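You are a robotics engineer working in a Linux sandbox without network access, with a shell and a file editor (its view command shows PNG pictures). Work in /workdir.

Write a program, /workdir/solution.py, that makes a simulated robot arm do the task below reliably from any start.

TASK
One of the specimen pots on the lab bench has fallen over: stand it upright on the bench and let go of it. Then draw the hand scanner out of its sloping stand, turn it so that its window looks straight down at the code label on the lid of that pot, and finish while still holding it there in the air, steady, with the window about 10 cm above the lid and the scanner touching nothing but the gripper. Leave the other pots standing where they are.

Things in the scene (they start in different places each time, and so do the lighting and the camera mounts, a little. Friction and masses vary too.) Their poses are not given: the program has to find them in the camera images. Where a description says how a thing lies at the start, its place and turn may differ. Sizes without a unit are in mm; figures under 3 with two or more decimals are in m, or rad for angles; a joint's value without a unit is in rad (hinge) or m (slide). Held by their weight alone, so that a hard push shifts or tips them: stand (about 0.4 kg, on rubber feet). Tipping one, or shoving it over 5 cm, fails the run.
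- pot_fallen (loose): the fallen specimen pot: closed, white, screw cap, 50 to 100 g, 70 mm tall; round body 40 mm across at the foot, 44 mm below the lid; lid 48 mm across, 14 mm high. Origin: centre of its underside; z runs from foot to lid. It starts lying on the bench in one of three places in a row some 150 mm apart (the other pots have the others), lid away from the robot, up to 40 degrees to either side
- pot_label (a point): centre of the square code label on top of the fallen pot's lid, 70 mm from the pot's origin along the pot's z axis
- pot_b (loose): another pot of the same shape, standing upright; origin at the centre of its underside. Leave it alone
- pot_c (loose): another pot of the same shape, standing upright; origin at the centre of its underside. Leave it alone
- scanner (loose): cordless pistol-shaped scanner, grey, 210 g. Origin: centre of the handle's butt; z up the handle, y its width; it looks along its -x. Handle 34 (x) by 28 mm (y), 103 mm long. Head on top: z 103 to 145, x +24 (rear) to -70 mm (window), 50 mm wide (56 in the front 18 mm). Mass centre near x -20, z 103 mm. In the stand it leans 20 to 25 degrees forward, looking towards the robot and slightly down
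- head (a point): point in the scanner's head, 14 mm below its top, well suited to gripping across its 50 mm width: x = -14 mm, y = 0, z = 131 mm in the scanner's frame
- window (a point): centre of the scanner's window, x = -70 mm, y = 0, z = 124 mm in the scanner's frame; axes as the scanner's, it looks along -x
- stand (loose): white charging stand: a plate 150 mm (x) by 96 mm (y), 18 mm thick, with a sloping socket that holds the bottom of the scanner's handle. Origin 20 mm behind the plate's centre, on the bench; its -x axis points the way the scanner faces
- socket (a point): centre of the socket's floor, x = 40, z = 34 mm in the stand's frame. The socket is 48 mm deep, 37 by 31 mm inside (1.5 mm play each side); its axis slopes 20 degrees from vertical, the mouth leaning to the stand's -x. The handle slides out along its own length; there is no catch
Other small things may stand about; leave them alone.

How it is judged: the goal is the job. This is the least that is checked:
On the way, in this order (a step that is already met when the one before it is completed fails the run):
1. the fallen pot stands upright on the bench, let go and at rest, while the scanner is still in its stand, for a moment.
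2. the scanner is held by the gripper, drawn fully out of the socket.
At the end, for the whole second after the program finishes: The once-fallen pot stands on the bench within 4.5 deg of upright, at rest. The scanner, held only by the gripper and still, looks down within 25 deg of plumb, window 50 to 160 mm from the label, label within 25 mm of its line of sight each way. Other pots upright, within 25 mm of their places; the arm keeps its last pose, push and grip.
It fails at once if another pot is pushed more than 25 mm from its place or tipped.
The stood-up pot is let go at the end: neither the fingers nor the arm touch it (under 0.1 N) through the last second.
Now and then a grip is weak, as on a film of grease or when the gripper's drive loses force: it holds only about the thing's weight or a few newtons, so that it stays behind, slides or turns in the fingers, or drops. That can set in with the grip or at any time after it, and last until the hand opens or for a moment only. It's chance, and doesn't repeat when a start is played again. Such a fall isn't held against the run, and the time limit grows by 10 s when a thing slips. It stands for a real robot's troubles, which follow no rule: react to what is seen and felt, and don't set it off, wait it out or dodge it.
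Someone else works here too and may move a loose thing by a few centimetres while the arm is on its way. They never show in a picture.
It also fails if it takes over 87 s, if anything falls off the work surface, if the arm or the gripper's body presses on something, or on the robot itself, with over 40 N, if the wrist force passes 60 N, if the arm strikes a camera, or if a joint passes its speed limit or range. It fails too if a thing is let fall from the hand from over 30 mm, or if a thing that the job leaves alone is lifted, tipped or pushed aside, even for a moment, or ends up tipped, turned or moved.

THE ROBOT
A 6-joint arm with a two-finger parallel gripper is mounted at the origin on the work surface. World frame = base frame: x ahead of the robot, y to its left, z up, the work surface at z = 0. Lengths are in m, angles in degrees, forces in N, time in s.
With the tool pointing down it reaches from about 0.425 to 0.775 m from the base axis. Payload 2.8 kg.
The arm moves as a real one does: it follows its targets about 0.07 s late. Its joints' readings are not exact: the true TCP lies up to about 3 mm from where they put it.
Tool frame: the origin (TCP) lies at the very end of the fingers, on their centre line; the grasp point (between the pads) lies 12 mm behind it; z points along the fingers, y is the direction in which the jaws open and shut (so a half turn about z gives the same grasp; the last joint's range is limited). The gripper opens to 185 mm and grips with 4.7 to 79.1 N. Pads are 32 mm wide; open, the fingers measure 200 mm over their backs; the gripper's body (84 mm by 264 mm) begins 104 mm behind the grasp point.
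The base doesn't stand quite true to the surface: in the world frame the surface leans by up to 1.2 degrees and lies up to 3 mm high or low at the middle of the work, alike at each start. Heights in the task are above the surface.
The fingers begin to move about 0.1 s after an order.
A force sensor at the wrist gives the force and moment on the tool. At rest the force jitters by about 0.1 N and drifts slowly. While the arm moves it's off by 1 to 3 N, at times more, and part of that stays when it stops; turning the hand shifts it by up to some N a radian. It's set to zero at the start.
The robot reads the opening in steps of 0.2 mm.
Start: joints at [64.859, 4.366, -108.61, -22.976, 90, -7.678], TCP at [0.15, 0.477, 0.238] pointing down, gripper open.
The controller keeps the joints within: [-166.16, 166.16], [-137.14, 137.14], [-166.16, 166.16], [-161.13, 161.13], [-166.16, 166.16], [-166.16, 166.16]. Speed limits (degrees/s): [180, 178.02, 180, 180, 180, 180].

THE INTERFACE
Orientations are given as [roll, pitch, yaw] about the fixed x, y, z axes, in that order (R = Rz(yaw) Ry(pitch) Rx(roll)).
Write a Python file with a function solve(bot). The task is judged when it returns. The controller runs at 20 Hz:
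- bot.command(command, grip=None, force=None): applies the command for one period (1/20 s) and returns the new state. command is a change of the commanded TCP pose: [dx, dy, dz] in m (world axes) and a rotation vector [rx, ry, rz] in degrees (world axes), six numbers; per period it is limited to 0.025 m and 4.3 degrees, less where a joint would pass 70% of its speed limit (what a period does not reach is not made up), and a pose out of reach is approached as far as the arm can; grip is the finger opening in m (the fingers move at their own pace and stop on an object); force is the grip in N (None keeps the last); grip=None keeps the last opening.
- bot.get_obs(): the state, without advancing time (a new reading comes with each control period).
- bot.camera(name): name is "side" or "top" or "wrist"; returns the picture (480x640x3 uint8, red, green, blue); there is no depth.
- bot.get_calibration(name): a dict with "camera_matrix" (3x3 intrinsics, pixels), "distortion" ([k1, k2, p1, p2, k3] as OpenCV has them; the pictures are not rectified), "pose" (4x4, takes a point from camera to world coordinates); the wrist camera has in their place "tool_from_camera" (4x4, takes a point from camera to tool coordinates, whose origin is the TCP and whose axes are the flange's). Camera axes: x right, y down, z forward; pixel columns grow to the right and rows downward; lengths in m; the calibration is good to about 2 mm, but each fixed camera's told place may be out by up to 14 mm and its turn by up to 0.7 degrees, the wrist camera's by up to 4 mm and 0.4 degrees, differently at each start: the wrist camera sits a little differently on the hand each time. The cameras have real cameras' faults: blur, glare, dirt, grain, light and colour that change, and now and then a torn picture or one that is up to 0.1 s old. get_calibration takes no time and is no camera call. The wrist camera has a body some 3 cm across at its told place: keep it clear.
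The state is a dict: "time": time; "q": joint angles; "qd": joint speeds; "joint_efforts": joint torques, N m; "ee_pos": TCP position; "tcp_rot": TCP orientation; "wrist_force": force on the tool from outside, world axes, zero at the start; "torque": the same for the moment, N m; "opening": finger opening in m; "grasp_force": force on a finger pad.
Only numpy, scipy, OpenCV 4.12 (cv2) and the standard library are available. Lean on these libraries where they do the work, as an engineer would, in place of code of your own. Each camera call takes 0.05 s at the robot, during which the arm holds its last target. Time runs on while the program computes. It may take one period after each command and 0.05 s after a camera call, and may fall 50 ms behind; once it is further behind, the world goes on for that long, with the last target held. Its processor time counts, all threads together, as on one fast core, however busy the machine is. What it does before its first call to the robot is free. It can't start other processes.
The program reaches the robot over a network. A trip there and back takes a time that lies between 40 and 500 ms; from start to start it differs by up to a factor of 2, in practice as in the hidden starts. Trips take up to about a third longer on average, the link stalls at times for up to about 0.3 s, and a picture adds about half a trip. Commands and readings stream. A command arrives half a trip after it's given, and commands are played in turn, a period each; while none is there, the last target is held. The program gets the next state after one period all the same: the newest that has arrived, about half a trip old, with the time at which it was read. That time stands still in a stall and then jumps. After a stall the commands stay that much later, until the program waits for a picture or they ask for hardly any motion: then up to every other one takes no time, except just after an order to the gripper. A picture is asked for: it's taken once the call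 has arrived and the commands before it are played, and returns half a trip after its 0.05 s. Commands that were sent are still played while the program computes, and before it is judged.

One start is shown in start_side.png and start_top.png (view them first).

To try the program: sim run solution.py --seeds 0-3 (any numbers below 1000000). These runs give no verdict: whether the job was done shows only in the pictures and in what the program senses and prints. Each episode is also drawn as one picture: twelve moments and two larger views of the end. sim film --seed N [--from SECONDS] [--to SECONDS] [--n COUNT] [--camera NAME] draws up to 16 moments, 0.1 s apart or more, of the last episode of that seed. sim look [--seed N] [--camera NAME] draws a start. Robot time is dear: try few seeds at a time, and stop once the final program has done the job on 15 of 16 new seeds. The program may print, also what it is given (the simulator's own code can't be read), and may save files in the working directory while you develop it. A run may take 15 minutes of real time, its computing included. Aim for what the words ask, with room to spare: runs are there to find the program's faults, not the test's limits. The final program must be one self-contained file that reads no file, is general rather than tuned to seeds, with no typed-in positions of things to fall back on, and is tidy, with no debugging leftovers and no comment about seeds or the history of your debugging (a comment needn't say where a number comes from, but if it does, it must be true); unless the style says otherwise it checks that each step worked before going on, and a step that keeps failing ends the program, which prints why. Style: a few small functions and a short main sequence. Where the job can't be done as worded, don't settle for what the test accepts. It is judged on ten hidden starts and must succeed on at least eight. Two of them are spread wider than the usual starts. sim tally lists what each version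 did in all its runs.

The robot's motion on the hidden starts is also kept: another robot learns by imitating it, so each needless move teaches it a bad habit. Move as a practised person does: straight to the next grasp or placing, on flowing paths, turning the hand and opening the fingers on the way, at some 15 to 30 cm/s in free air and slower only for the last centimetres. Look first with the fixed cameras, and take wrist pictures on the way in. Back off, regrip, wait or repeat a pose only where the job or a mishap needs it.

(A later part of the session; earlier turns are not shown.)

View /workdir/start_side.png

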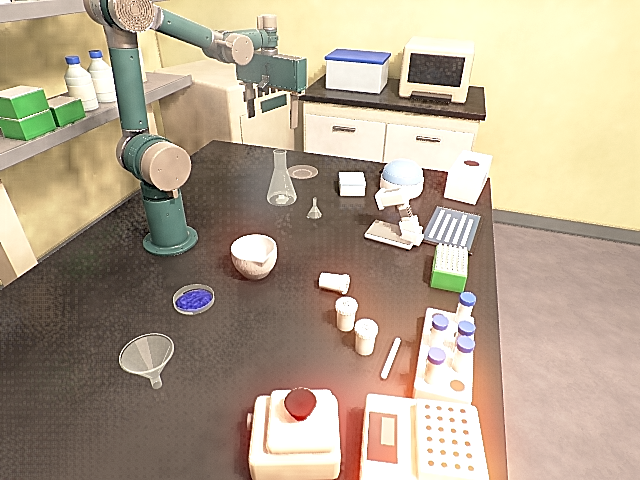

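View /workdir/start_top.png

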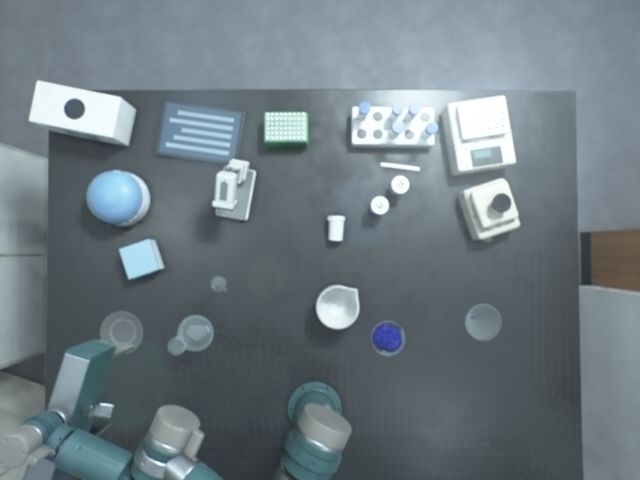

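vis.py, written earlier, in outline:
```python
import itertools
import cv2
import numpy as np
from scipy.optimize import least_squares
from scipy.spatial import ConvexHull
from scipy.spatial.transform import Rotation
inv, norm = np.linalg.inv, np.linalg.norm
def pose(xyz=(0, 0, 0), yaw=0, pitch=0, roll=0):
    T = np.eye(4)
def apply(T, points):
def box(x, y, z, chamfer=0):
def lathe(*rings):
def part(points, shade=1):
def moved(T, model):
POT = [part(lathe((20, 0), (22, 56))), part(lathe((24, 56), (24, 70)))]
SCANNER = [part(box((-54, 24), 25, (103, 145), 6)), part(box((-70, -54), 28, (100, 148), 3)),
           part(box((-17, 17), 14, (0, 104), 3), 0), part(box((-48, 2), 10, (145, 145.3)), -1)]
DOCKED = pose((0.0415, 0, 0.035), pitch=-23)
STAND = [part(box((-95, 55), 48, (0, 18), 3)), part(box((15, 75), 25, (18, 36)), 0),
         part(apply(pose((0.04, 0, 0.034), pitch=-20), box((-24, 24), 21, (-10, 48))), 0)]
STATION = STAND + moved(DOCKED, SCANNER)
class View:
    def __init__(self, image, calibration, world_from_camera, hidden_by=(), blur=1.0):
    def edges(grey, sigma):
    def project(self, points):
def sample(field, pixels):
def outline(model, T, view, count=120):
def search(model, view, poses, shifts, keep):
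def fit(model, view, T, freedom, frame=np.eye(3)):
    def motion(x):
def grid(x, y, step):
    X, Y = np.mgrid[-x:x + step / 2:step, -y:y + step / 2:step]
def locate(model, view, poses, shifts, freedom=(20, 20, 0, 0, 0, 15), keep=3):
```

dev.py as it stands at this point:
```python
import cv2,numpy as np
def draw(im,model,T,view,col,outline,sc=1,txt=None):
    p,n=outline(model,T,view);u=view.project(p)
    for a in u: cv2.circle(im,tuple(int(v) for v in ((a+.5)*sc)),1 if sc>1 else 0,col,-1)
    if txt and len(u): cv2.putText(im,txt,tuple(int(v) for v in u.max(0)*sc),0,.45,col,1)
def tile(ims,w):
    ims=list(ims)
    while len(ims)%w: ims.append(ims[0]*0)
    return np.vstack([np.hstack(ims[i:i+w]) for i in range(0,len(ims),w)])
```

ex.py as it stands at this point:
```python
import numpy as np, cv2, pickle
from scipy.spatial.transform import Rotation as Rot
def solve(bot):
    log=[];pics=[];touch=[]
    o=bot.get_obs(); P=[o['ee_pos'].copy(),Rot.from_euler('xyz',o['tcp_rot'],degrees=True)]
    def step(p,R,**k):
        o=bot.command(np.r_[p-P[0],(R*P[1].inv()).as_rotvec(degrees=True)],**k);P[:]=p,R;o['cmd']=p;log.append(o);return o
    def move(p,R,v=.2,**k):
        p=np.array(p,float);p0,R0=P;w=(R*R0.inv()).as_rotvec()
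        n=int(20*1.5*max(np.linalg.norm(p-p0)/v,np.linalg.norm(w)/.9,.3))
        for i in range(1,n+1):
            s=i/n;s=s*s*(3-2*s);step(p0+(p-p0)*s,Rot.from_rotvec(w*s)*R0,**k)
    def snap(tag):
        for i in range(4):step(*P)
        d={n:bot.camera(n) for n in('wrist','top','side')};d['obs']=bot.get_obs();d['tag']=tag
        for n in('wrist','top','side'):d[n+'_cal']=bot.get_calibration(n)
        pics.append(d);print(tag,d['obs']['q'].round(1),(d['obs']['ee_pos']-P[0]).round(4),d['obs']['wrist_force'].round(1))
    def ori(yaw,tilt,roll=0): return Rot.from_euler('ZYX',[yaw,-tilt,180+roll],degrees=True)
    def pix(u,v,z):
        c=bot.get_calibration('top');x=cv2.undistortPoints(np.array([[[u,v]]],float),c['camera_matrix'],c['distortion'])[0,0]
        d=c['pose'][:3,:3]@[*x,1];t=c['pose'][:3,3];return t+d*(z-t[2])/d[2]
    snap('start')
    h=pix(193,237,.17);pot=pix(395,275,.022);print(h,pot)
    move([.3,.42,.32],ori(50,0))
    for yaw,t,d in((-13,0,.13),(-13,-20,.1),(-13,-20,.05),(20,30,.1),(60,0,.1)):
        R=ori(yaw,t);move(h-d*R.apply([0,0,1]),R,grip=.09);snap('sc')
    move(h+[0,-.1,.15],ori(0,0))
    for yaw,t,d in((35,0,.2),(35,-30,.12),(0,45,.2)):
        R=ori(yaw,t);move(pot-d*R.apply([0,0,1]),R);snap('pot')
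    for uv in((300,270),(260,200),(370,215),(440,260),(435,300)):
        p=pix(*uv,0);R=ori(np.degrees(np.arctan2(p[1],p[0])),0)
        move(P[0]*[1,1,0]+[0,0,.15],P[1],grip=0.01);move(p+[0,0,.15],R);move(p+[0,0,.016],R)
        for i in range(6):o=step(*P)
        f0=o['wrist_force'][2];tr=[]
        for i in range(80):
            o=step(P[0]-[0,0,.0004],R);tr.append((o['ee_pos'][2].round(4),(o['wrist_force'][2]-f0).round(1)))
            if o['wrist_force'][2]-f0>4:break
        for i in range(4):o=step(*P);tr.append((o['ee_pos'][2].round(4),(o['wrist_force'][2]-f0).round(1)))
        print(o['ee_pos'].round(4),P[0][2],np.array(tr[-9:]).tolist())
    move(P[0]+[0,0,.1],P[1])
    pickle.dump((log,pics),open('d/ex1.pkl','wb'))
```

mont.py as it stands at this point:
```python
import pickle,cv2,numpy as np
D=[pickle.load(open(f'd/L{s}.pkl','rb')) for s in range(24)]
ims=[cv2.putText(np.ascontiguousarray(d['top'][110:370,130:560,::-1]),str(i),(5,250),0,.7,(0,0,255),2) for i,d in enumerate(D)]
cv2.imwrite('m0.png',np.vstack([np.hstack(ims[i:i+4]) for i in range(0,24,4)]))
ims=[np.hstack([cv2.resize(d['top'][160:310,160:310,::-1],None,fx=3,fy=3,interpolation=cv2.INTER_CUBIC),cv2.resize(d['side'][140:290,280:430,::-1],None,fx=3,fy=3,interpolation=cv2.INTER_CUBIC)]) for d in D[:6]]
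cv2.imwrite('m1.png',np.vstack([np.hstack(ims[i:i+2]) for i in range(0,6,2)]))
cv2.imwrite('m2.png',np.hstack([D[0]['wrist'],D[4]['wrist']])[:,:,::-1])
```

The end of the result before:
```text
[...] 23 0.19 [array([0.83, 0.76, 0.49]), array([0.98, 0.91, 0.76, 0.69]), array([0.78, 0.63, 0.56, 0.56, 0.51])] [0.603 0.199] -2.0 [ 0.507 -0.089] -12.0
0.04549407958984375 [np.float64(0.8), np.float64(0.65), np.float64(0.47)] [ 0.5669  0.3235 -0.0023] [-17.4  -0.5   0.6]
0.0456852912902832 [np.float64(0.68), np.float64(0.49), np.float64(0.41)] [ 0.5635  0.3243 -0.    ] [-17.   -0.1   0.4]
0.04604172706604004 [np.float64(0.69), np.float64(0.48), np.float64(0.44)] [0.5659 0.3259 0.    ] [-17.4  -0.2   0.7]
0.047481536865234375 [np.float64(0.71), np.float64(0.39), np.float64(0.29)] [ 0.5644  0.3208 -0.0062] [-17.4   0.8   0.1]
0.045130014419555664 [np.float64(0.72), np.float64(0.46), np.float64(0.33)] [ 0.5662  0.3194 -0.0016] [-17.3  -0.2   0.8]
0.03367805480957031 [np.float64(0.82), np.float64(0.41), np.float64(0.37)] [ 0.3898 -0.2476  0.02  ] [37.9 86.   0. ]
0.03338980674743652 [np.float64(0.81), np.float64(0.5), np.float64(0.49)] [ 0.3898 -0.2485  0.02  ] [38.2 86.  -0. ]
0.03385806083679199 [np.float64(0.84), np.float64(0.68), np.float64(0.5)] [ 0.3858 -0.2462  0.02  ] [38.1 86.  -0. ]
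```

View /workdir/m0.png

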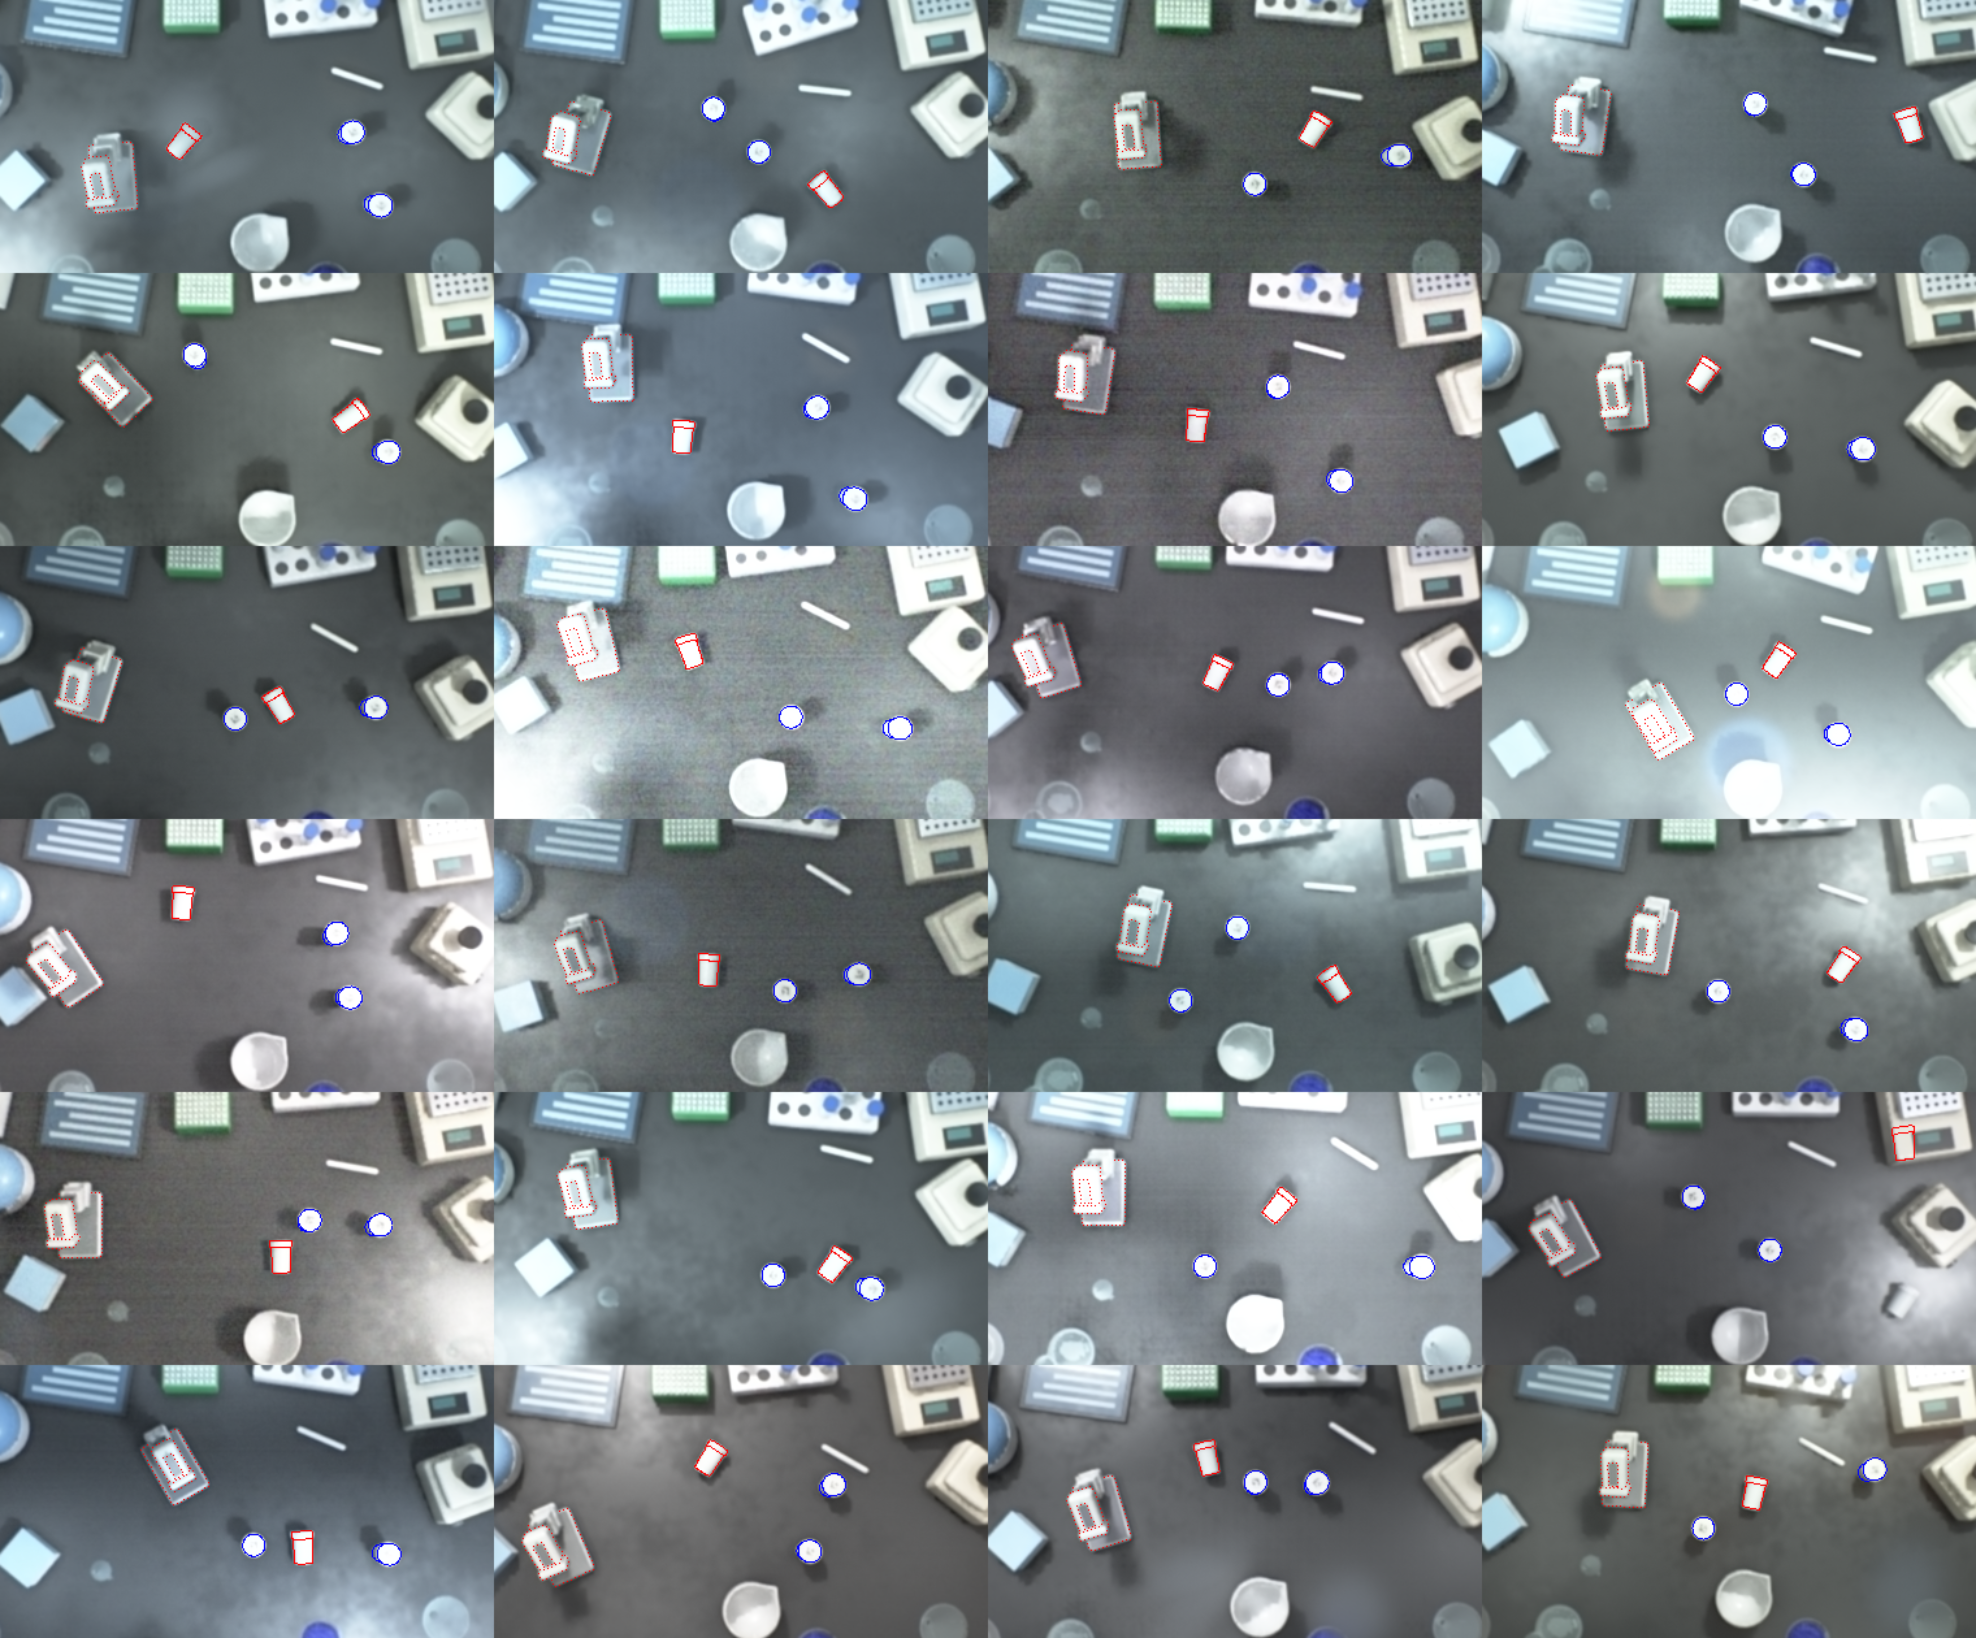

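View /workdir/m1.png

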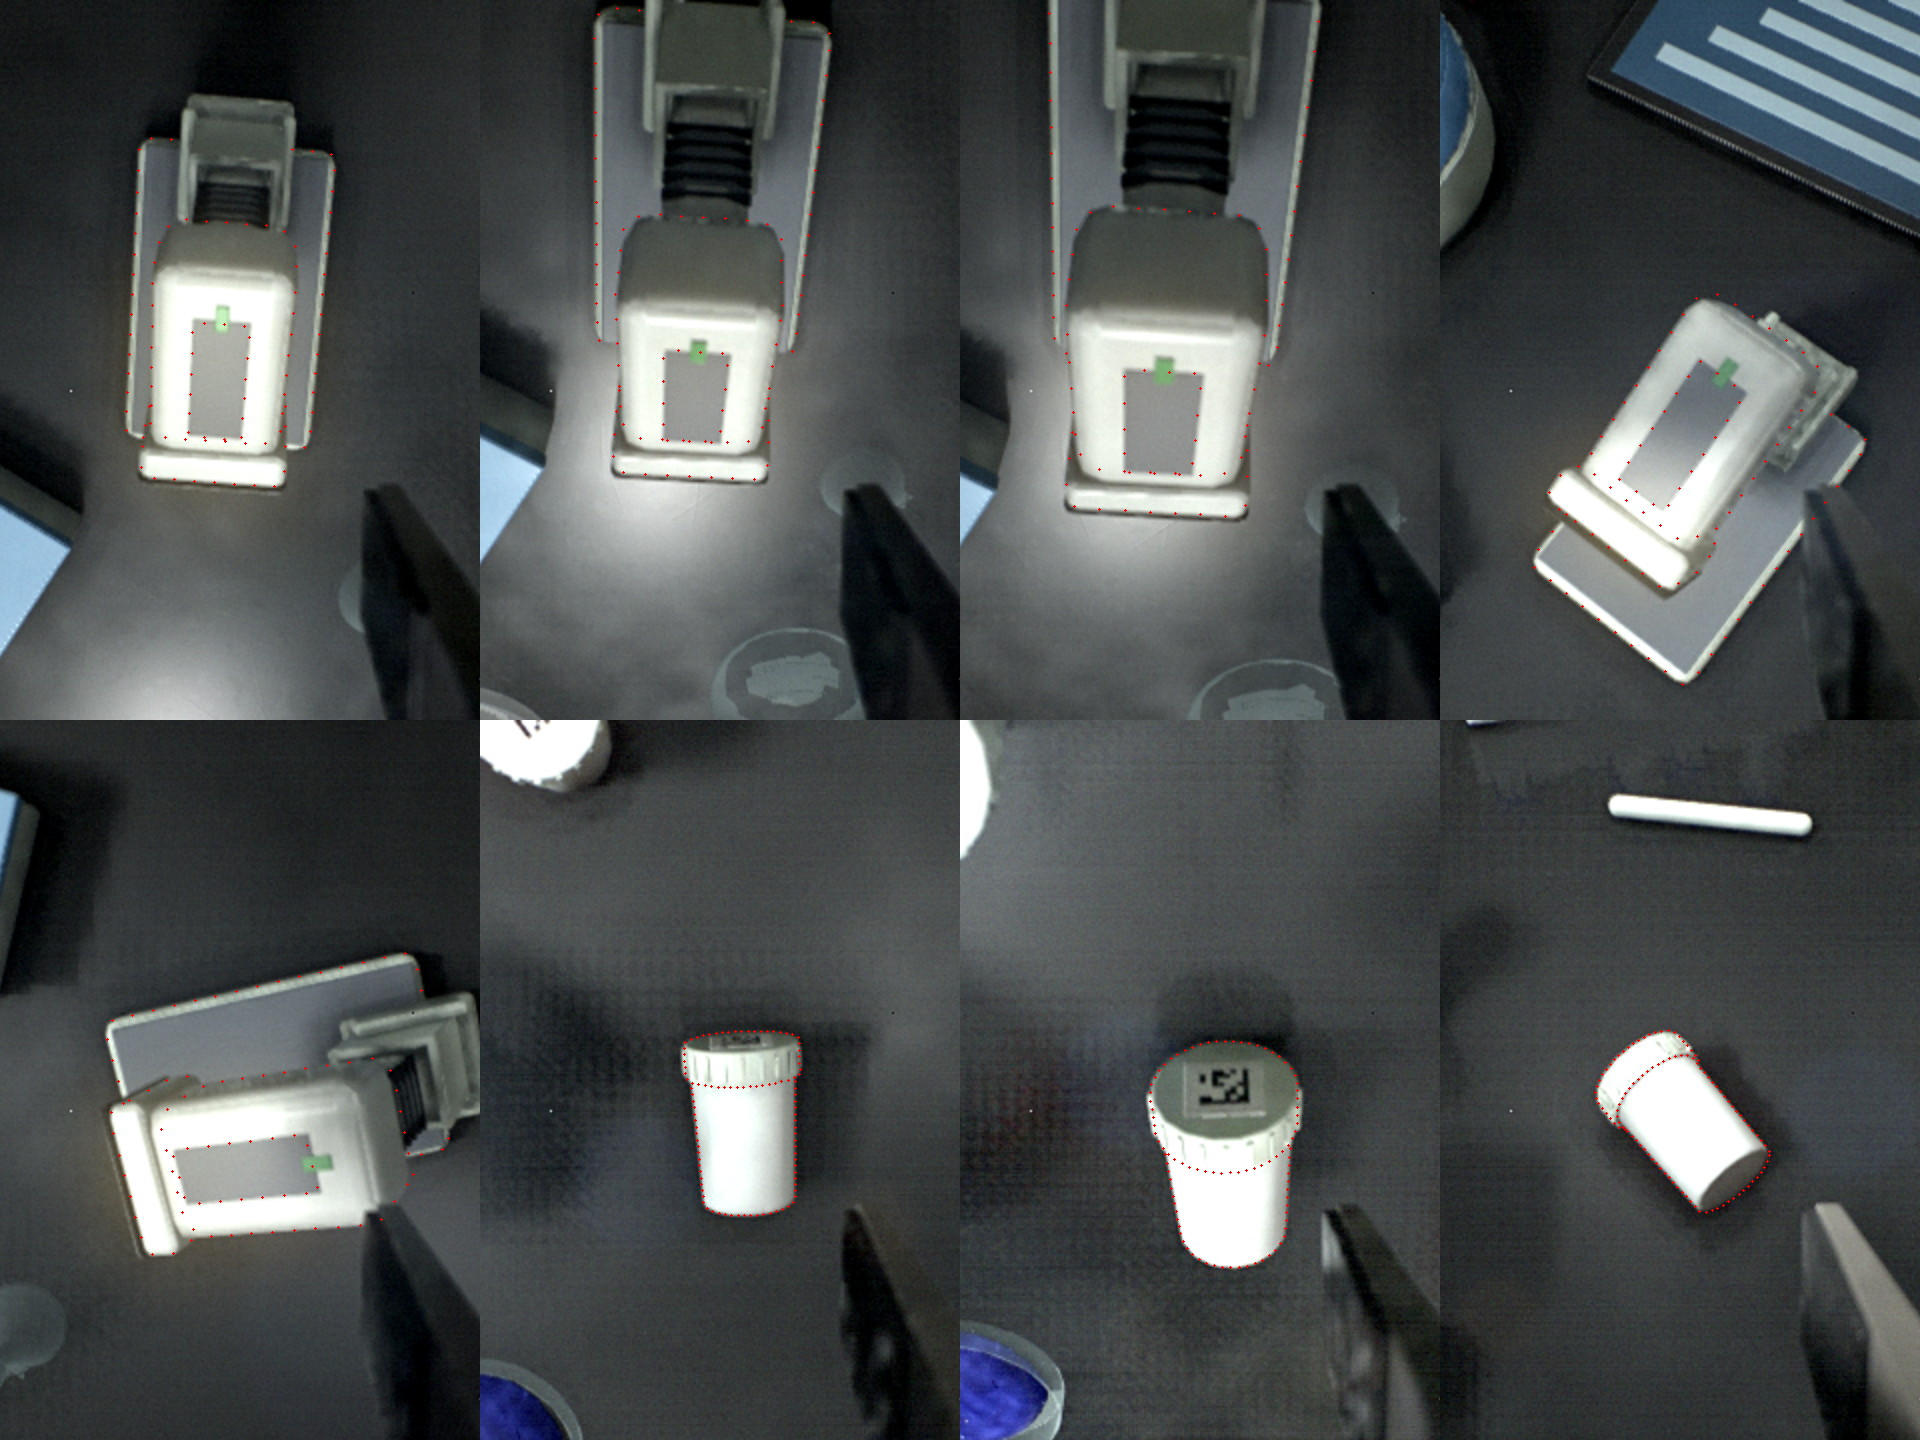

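```bash
cd /workdir; python3 - <<'E'
s=open('ex.py').read()
a=s.index("    snap('start')");b=s.index("    for uv in")
s=s[:a]+"    move([.4,.25,.3],ori(30,0),grip=.01);move([.42,.06,.15],ori(0,0))\n"+s[b:]
s=s.replace("((300,270),(260,200),(370,215),(440,260),(435,300))","((300,270),(265,195),(385,205),(445,255),(430,285))").replace("[0,0,.15]","[0,0,.12]").replace("ex1.pkl","ex2.pkl").replace("[0,0,.016]","[0,0,.014]")
s=s.replace("    pickle.dump","""    for g in (.08,0.):
        print([(round(o['opening']*1e3),round(o['grasp_force'])) for o in [step(*P,grip=g,force=20) for i in range(25)]])
    pickle.dump""")
open('ex2.py','w').write(s)
E
sim run ex2.py --seeds 1
cat > t2.py <<'E'
from vis import *;from dev import *;import pickle,time
from scipy import ndimage
ims=[];ims2=[]
for s in range(24):
    d=pickle.load(open(f'd/L{s}.pkl','rb'));t=time.time()
    v=View(d['top'],d['top_cal'],d['top_cal']['pose'])
    X,Y=np.mgrid[1.0:0.1:-.005,.7:-.7:-.005]
    px=v.project(np.dstack([X,Y,0*X+.02]))
    im=sample(v.image,px)
    g=cv2.GaussianBlur(im.max(2),(0,0),.8)
    e=cv2.morphologyEx(cv2.Canny(g,50,110,L2gradient=True),cv2.MORPH_CLOSE,np.ones((3,3)))
    m=ndimage.binary_fill_holes(e)
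    m2=cv2.morphologyEx(g,cv2.MORPH_TOPHAT,np.ones((45,45)))>20
    m=cv2.morphologyEx((m&m2).astype('uint8'),cv2.MORPH_OPEN,np.ones((2,2)))>0
    o=im[:,:,::-1].copy();o[m]=o[m]*.5+[0,0,127];ims.append(o)
    c=v.project(np.zeros(3)).astype(int);cr=v.image[c[1]-45:c[1]+35,c[0]-40:c[0]+40].astype(float)
    teal=np.clip(128+400*np.log((cr[...,1]+20)/(cr[...,0]+20))-100,0,255)
    ims2.append(cv2.resize(np.hstack([cr[:,:,::-1],np.dstack([teal]*3)]).astype('uint8'),None,fx=2.5,fy=2.5))
cv2.imwrite('m0.png',cv2.resize(tile(ims,4),None,fx=1.5,fy=1.5));cv2.imwrite('m1.png',tile(ims2,4))
E
python3 t2.py
```

View /workdir/m0.png

View /workdir/m1.png

```text
seed 1: ran (37.58 s)
  peaks (forces smoothed over 0.04 s; joint_speed as a share of its limit): {'wrist_N': 39.77, 'joint_speed': 0.35}
  printed:
    [4.301e-01 7.480e-02 1.000e-04] -0.0015999999999999938 [[0.0017, -0.0], [0.0013, 0.2], [0.0009, 0.1], [0.0005, 0.2], [0.0002, 8.8], [0.0001, 25.1], [0.0001, 29.9], [0.0001, 30.3], [0.0001, 28.8]]
    [0.6574 0.1769 0.0013] -0.00039999999999999384 [[0.0029, -0.8], [0.0025, -0.4], [0.0021, -0.6], [0.0017, -0.3], [0.0014, 4.9], [0.0013, 15.4], [0.0013, 15.4], [0.0013, 15.5], [0.0013, 15.5]]
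    [ 0.6189 -0.1832 -0.0023] -0.003999999999999995 [[-0.0007, 0.1], [-0.0011, 0.1], [-0.0015, 0.1], [-0.0019, 0.2], [-0.0022, 7.5], [-0.0023, 17.6], [-0.0023, 16.6], [-0.0023, 16.6], [-0.0023, 16.4]]
    [ 0.4657 -0.3564 -0.004 ] -0.005999999999999996 [[-0.0026, -0.1], [-0.003, 0.1], [-0.0034, 0.0], [-0.0038, 0.0], [-0.004, 18.9], [-0.004, 20.9], [-0.0041, 28.1], [-0.004, 27.4], [-0.004, 26.9]]
    [ 0.378  -0.3086 -0.0036] -0.005599999999999996 [[-0.0023, 0.3], [-0.0027, 0.3], [-0.0031, 0.3], [-0.0035, 0.6], [-0.0036, 24.0], [-0.0036, 27.0], [-0.0037, 36.7], [-0.0037, 34.2], [-0.0036, 33.3]]
    [(10, 0), (10, 0), (10, 0), (13, 0), (20, 0), (29, 0), (38, 0), (46, 0), (57, 0), (66, 0), (75, 0), (78, 0), (79, 0), (80, 0), (80, 0), (80, 0), (80, 0), (80, 0), (80, 0), (80, 0), (80, 0), (80, 0), (80, 0), (80, 0), (80, 0)]
    [(80, 0), (80, 0), (80, 0), (77, 0), (70, 0), (61, 0), (52, 0), (43, 0), (33, 0), (24, 0), (15, 0), (6, 0), (2, 0), (1, 0), (0, 0), (0, 0), (0, 0), (0, 0), (0, 0), (0, 0), (0, 0), (0, 0), (0, 0), (0, 0), (0, 0)]
seed 1 drawn, picture: /workdir/pics/film_28_1.png
1 run
```

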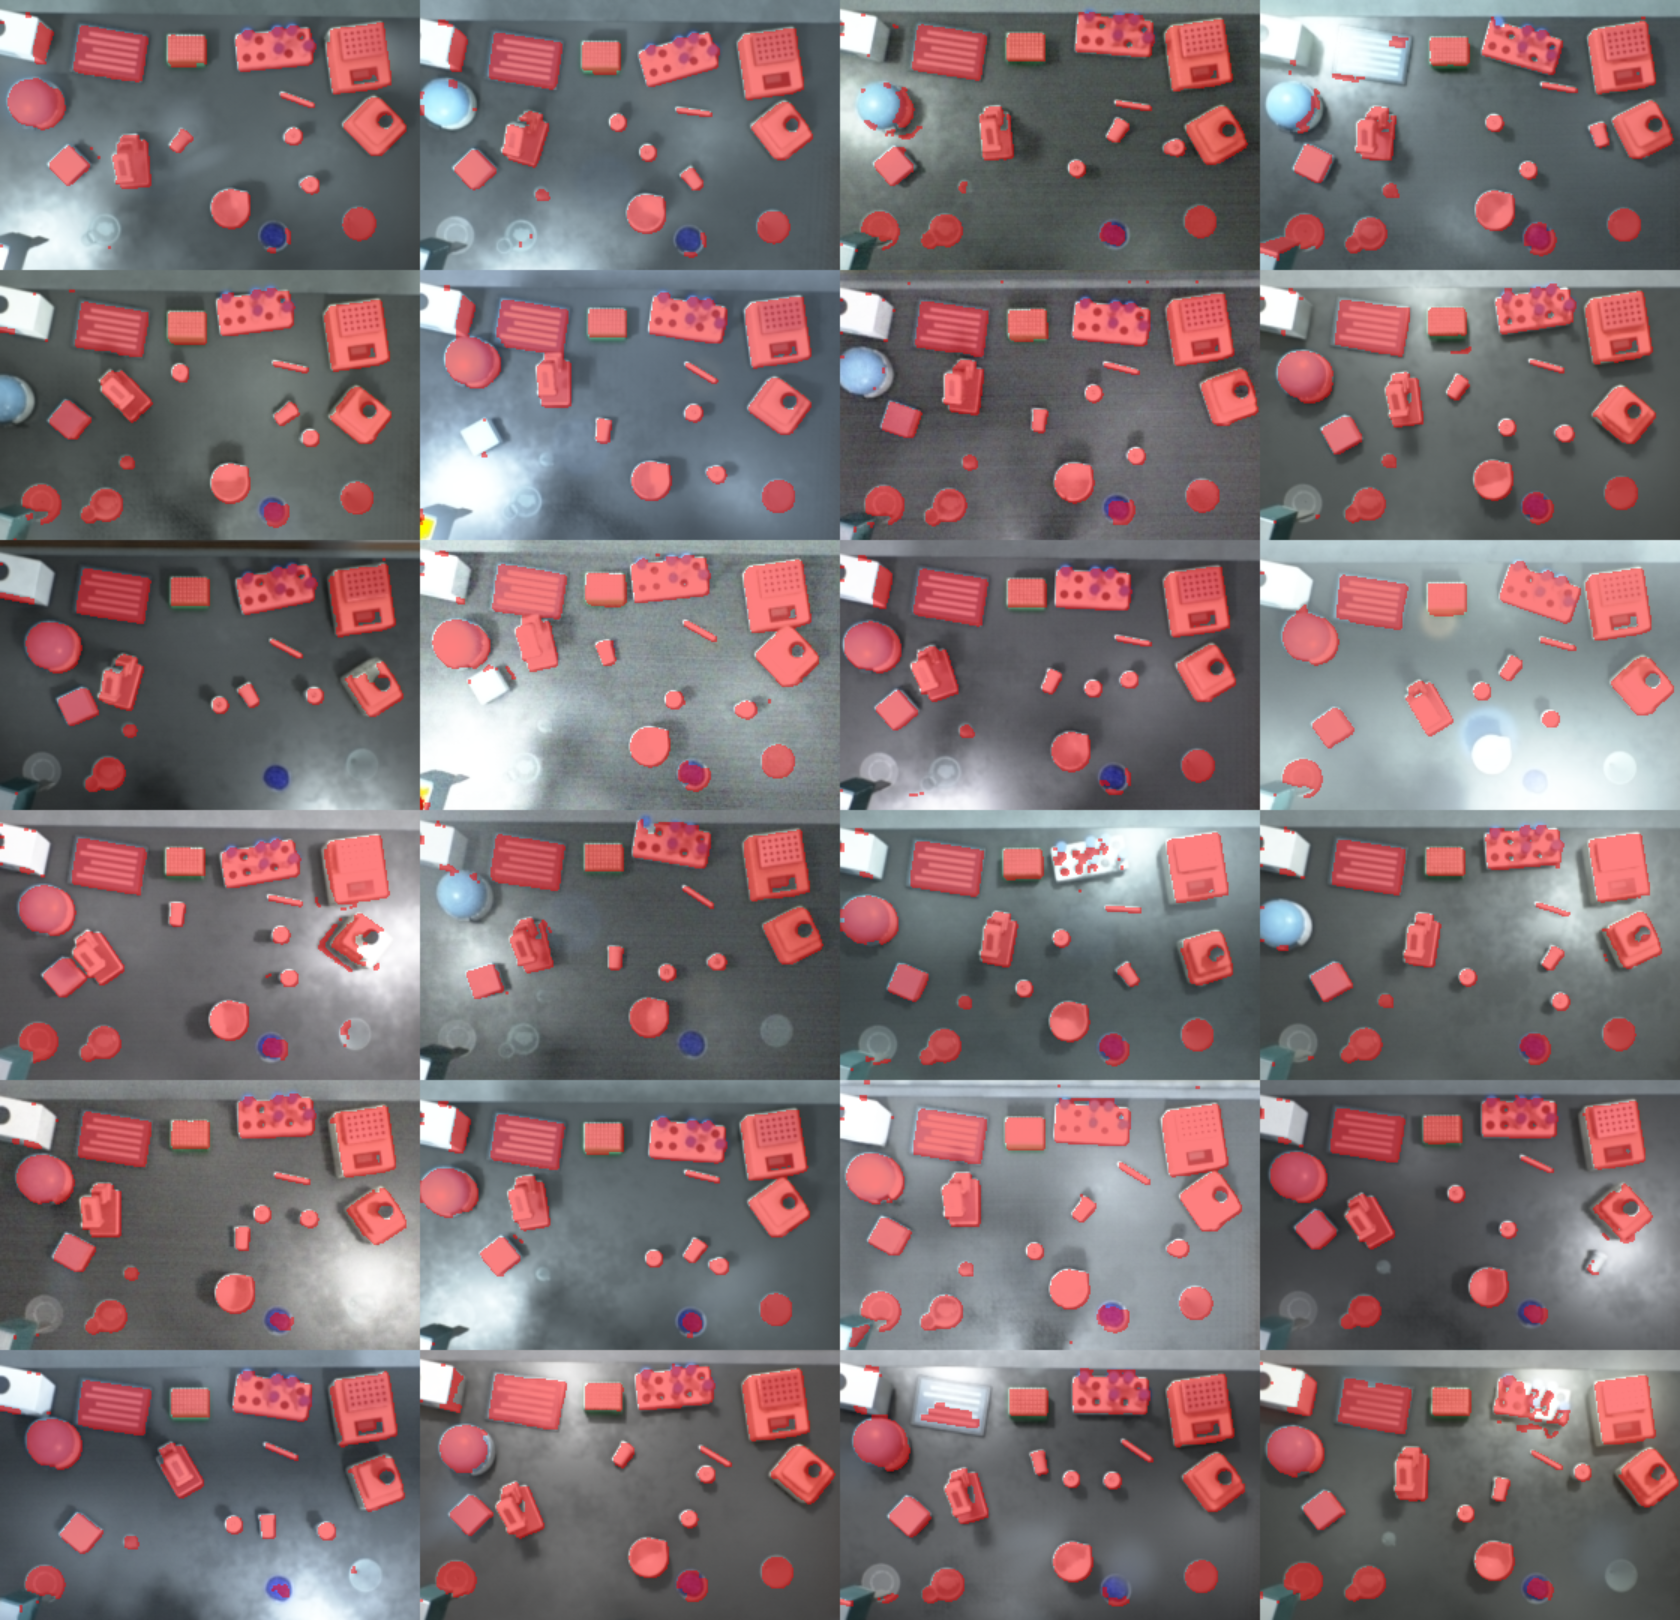

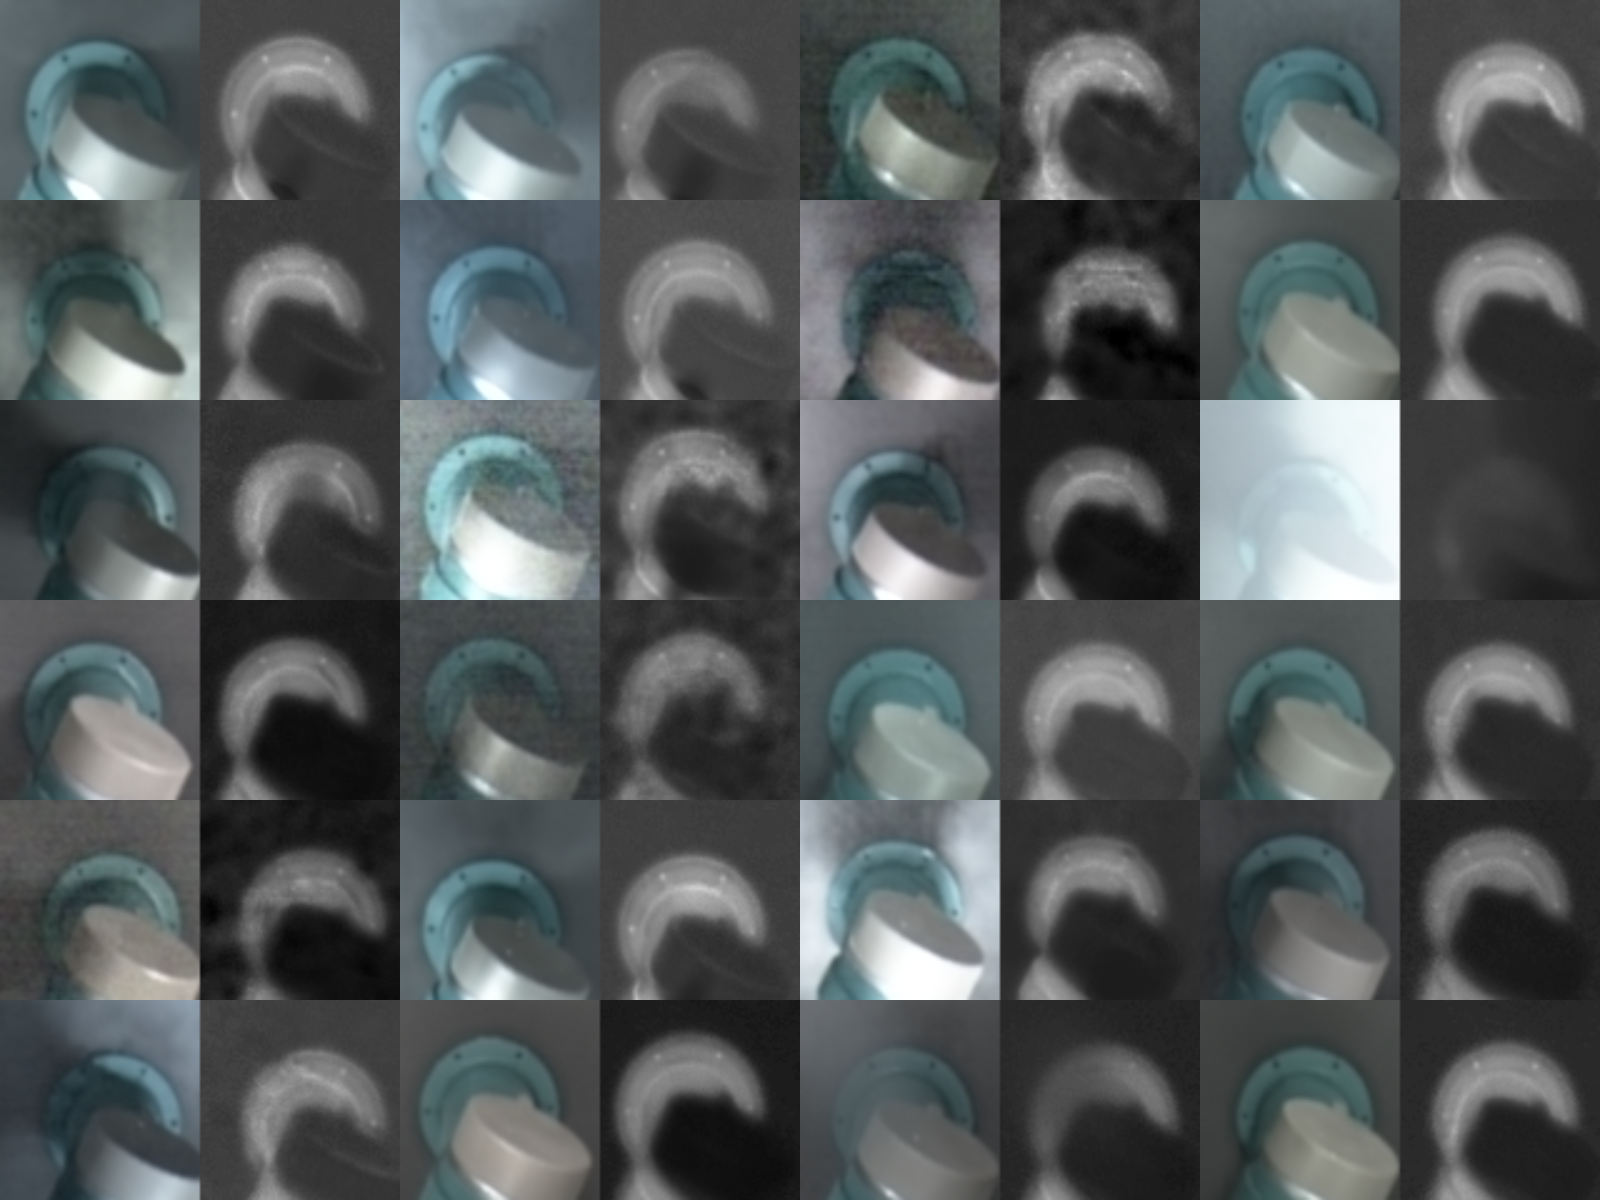

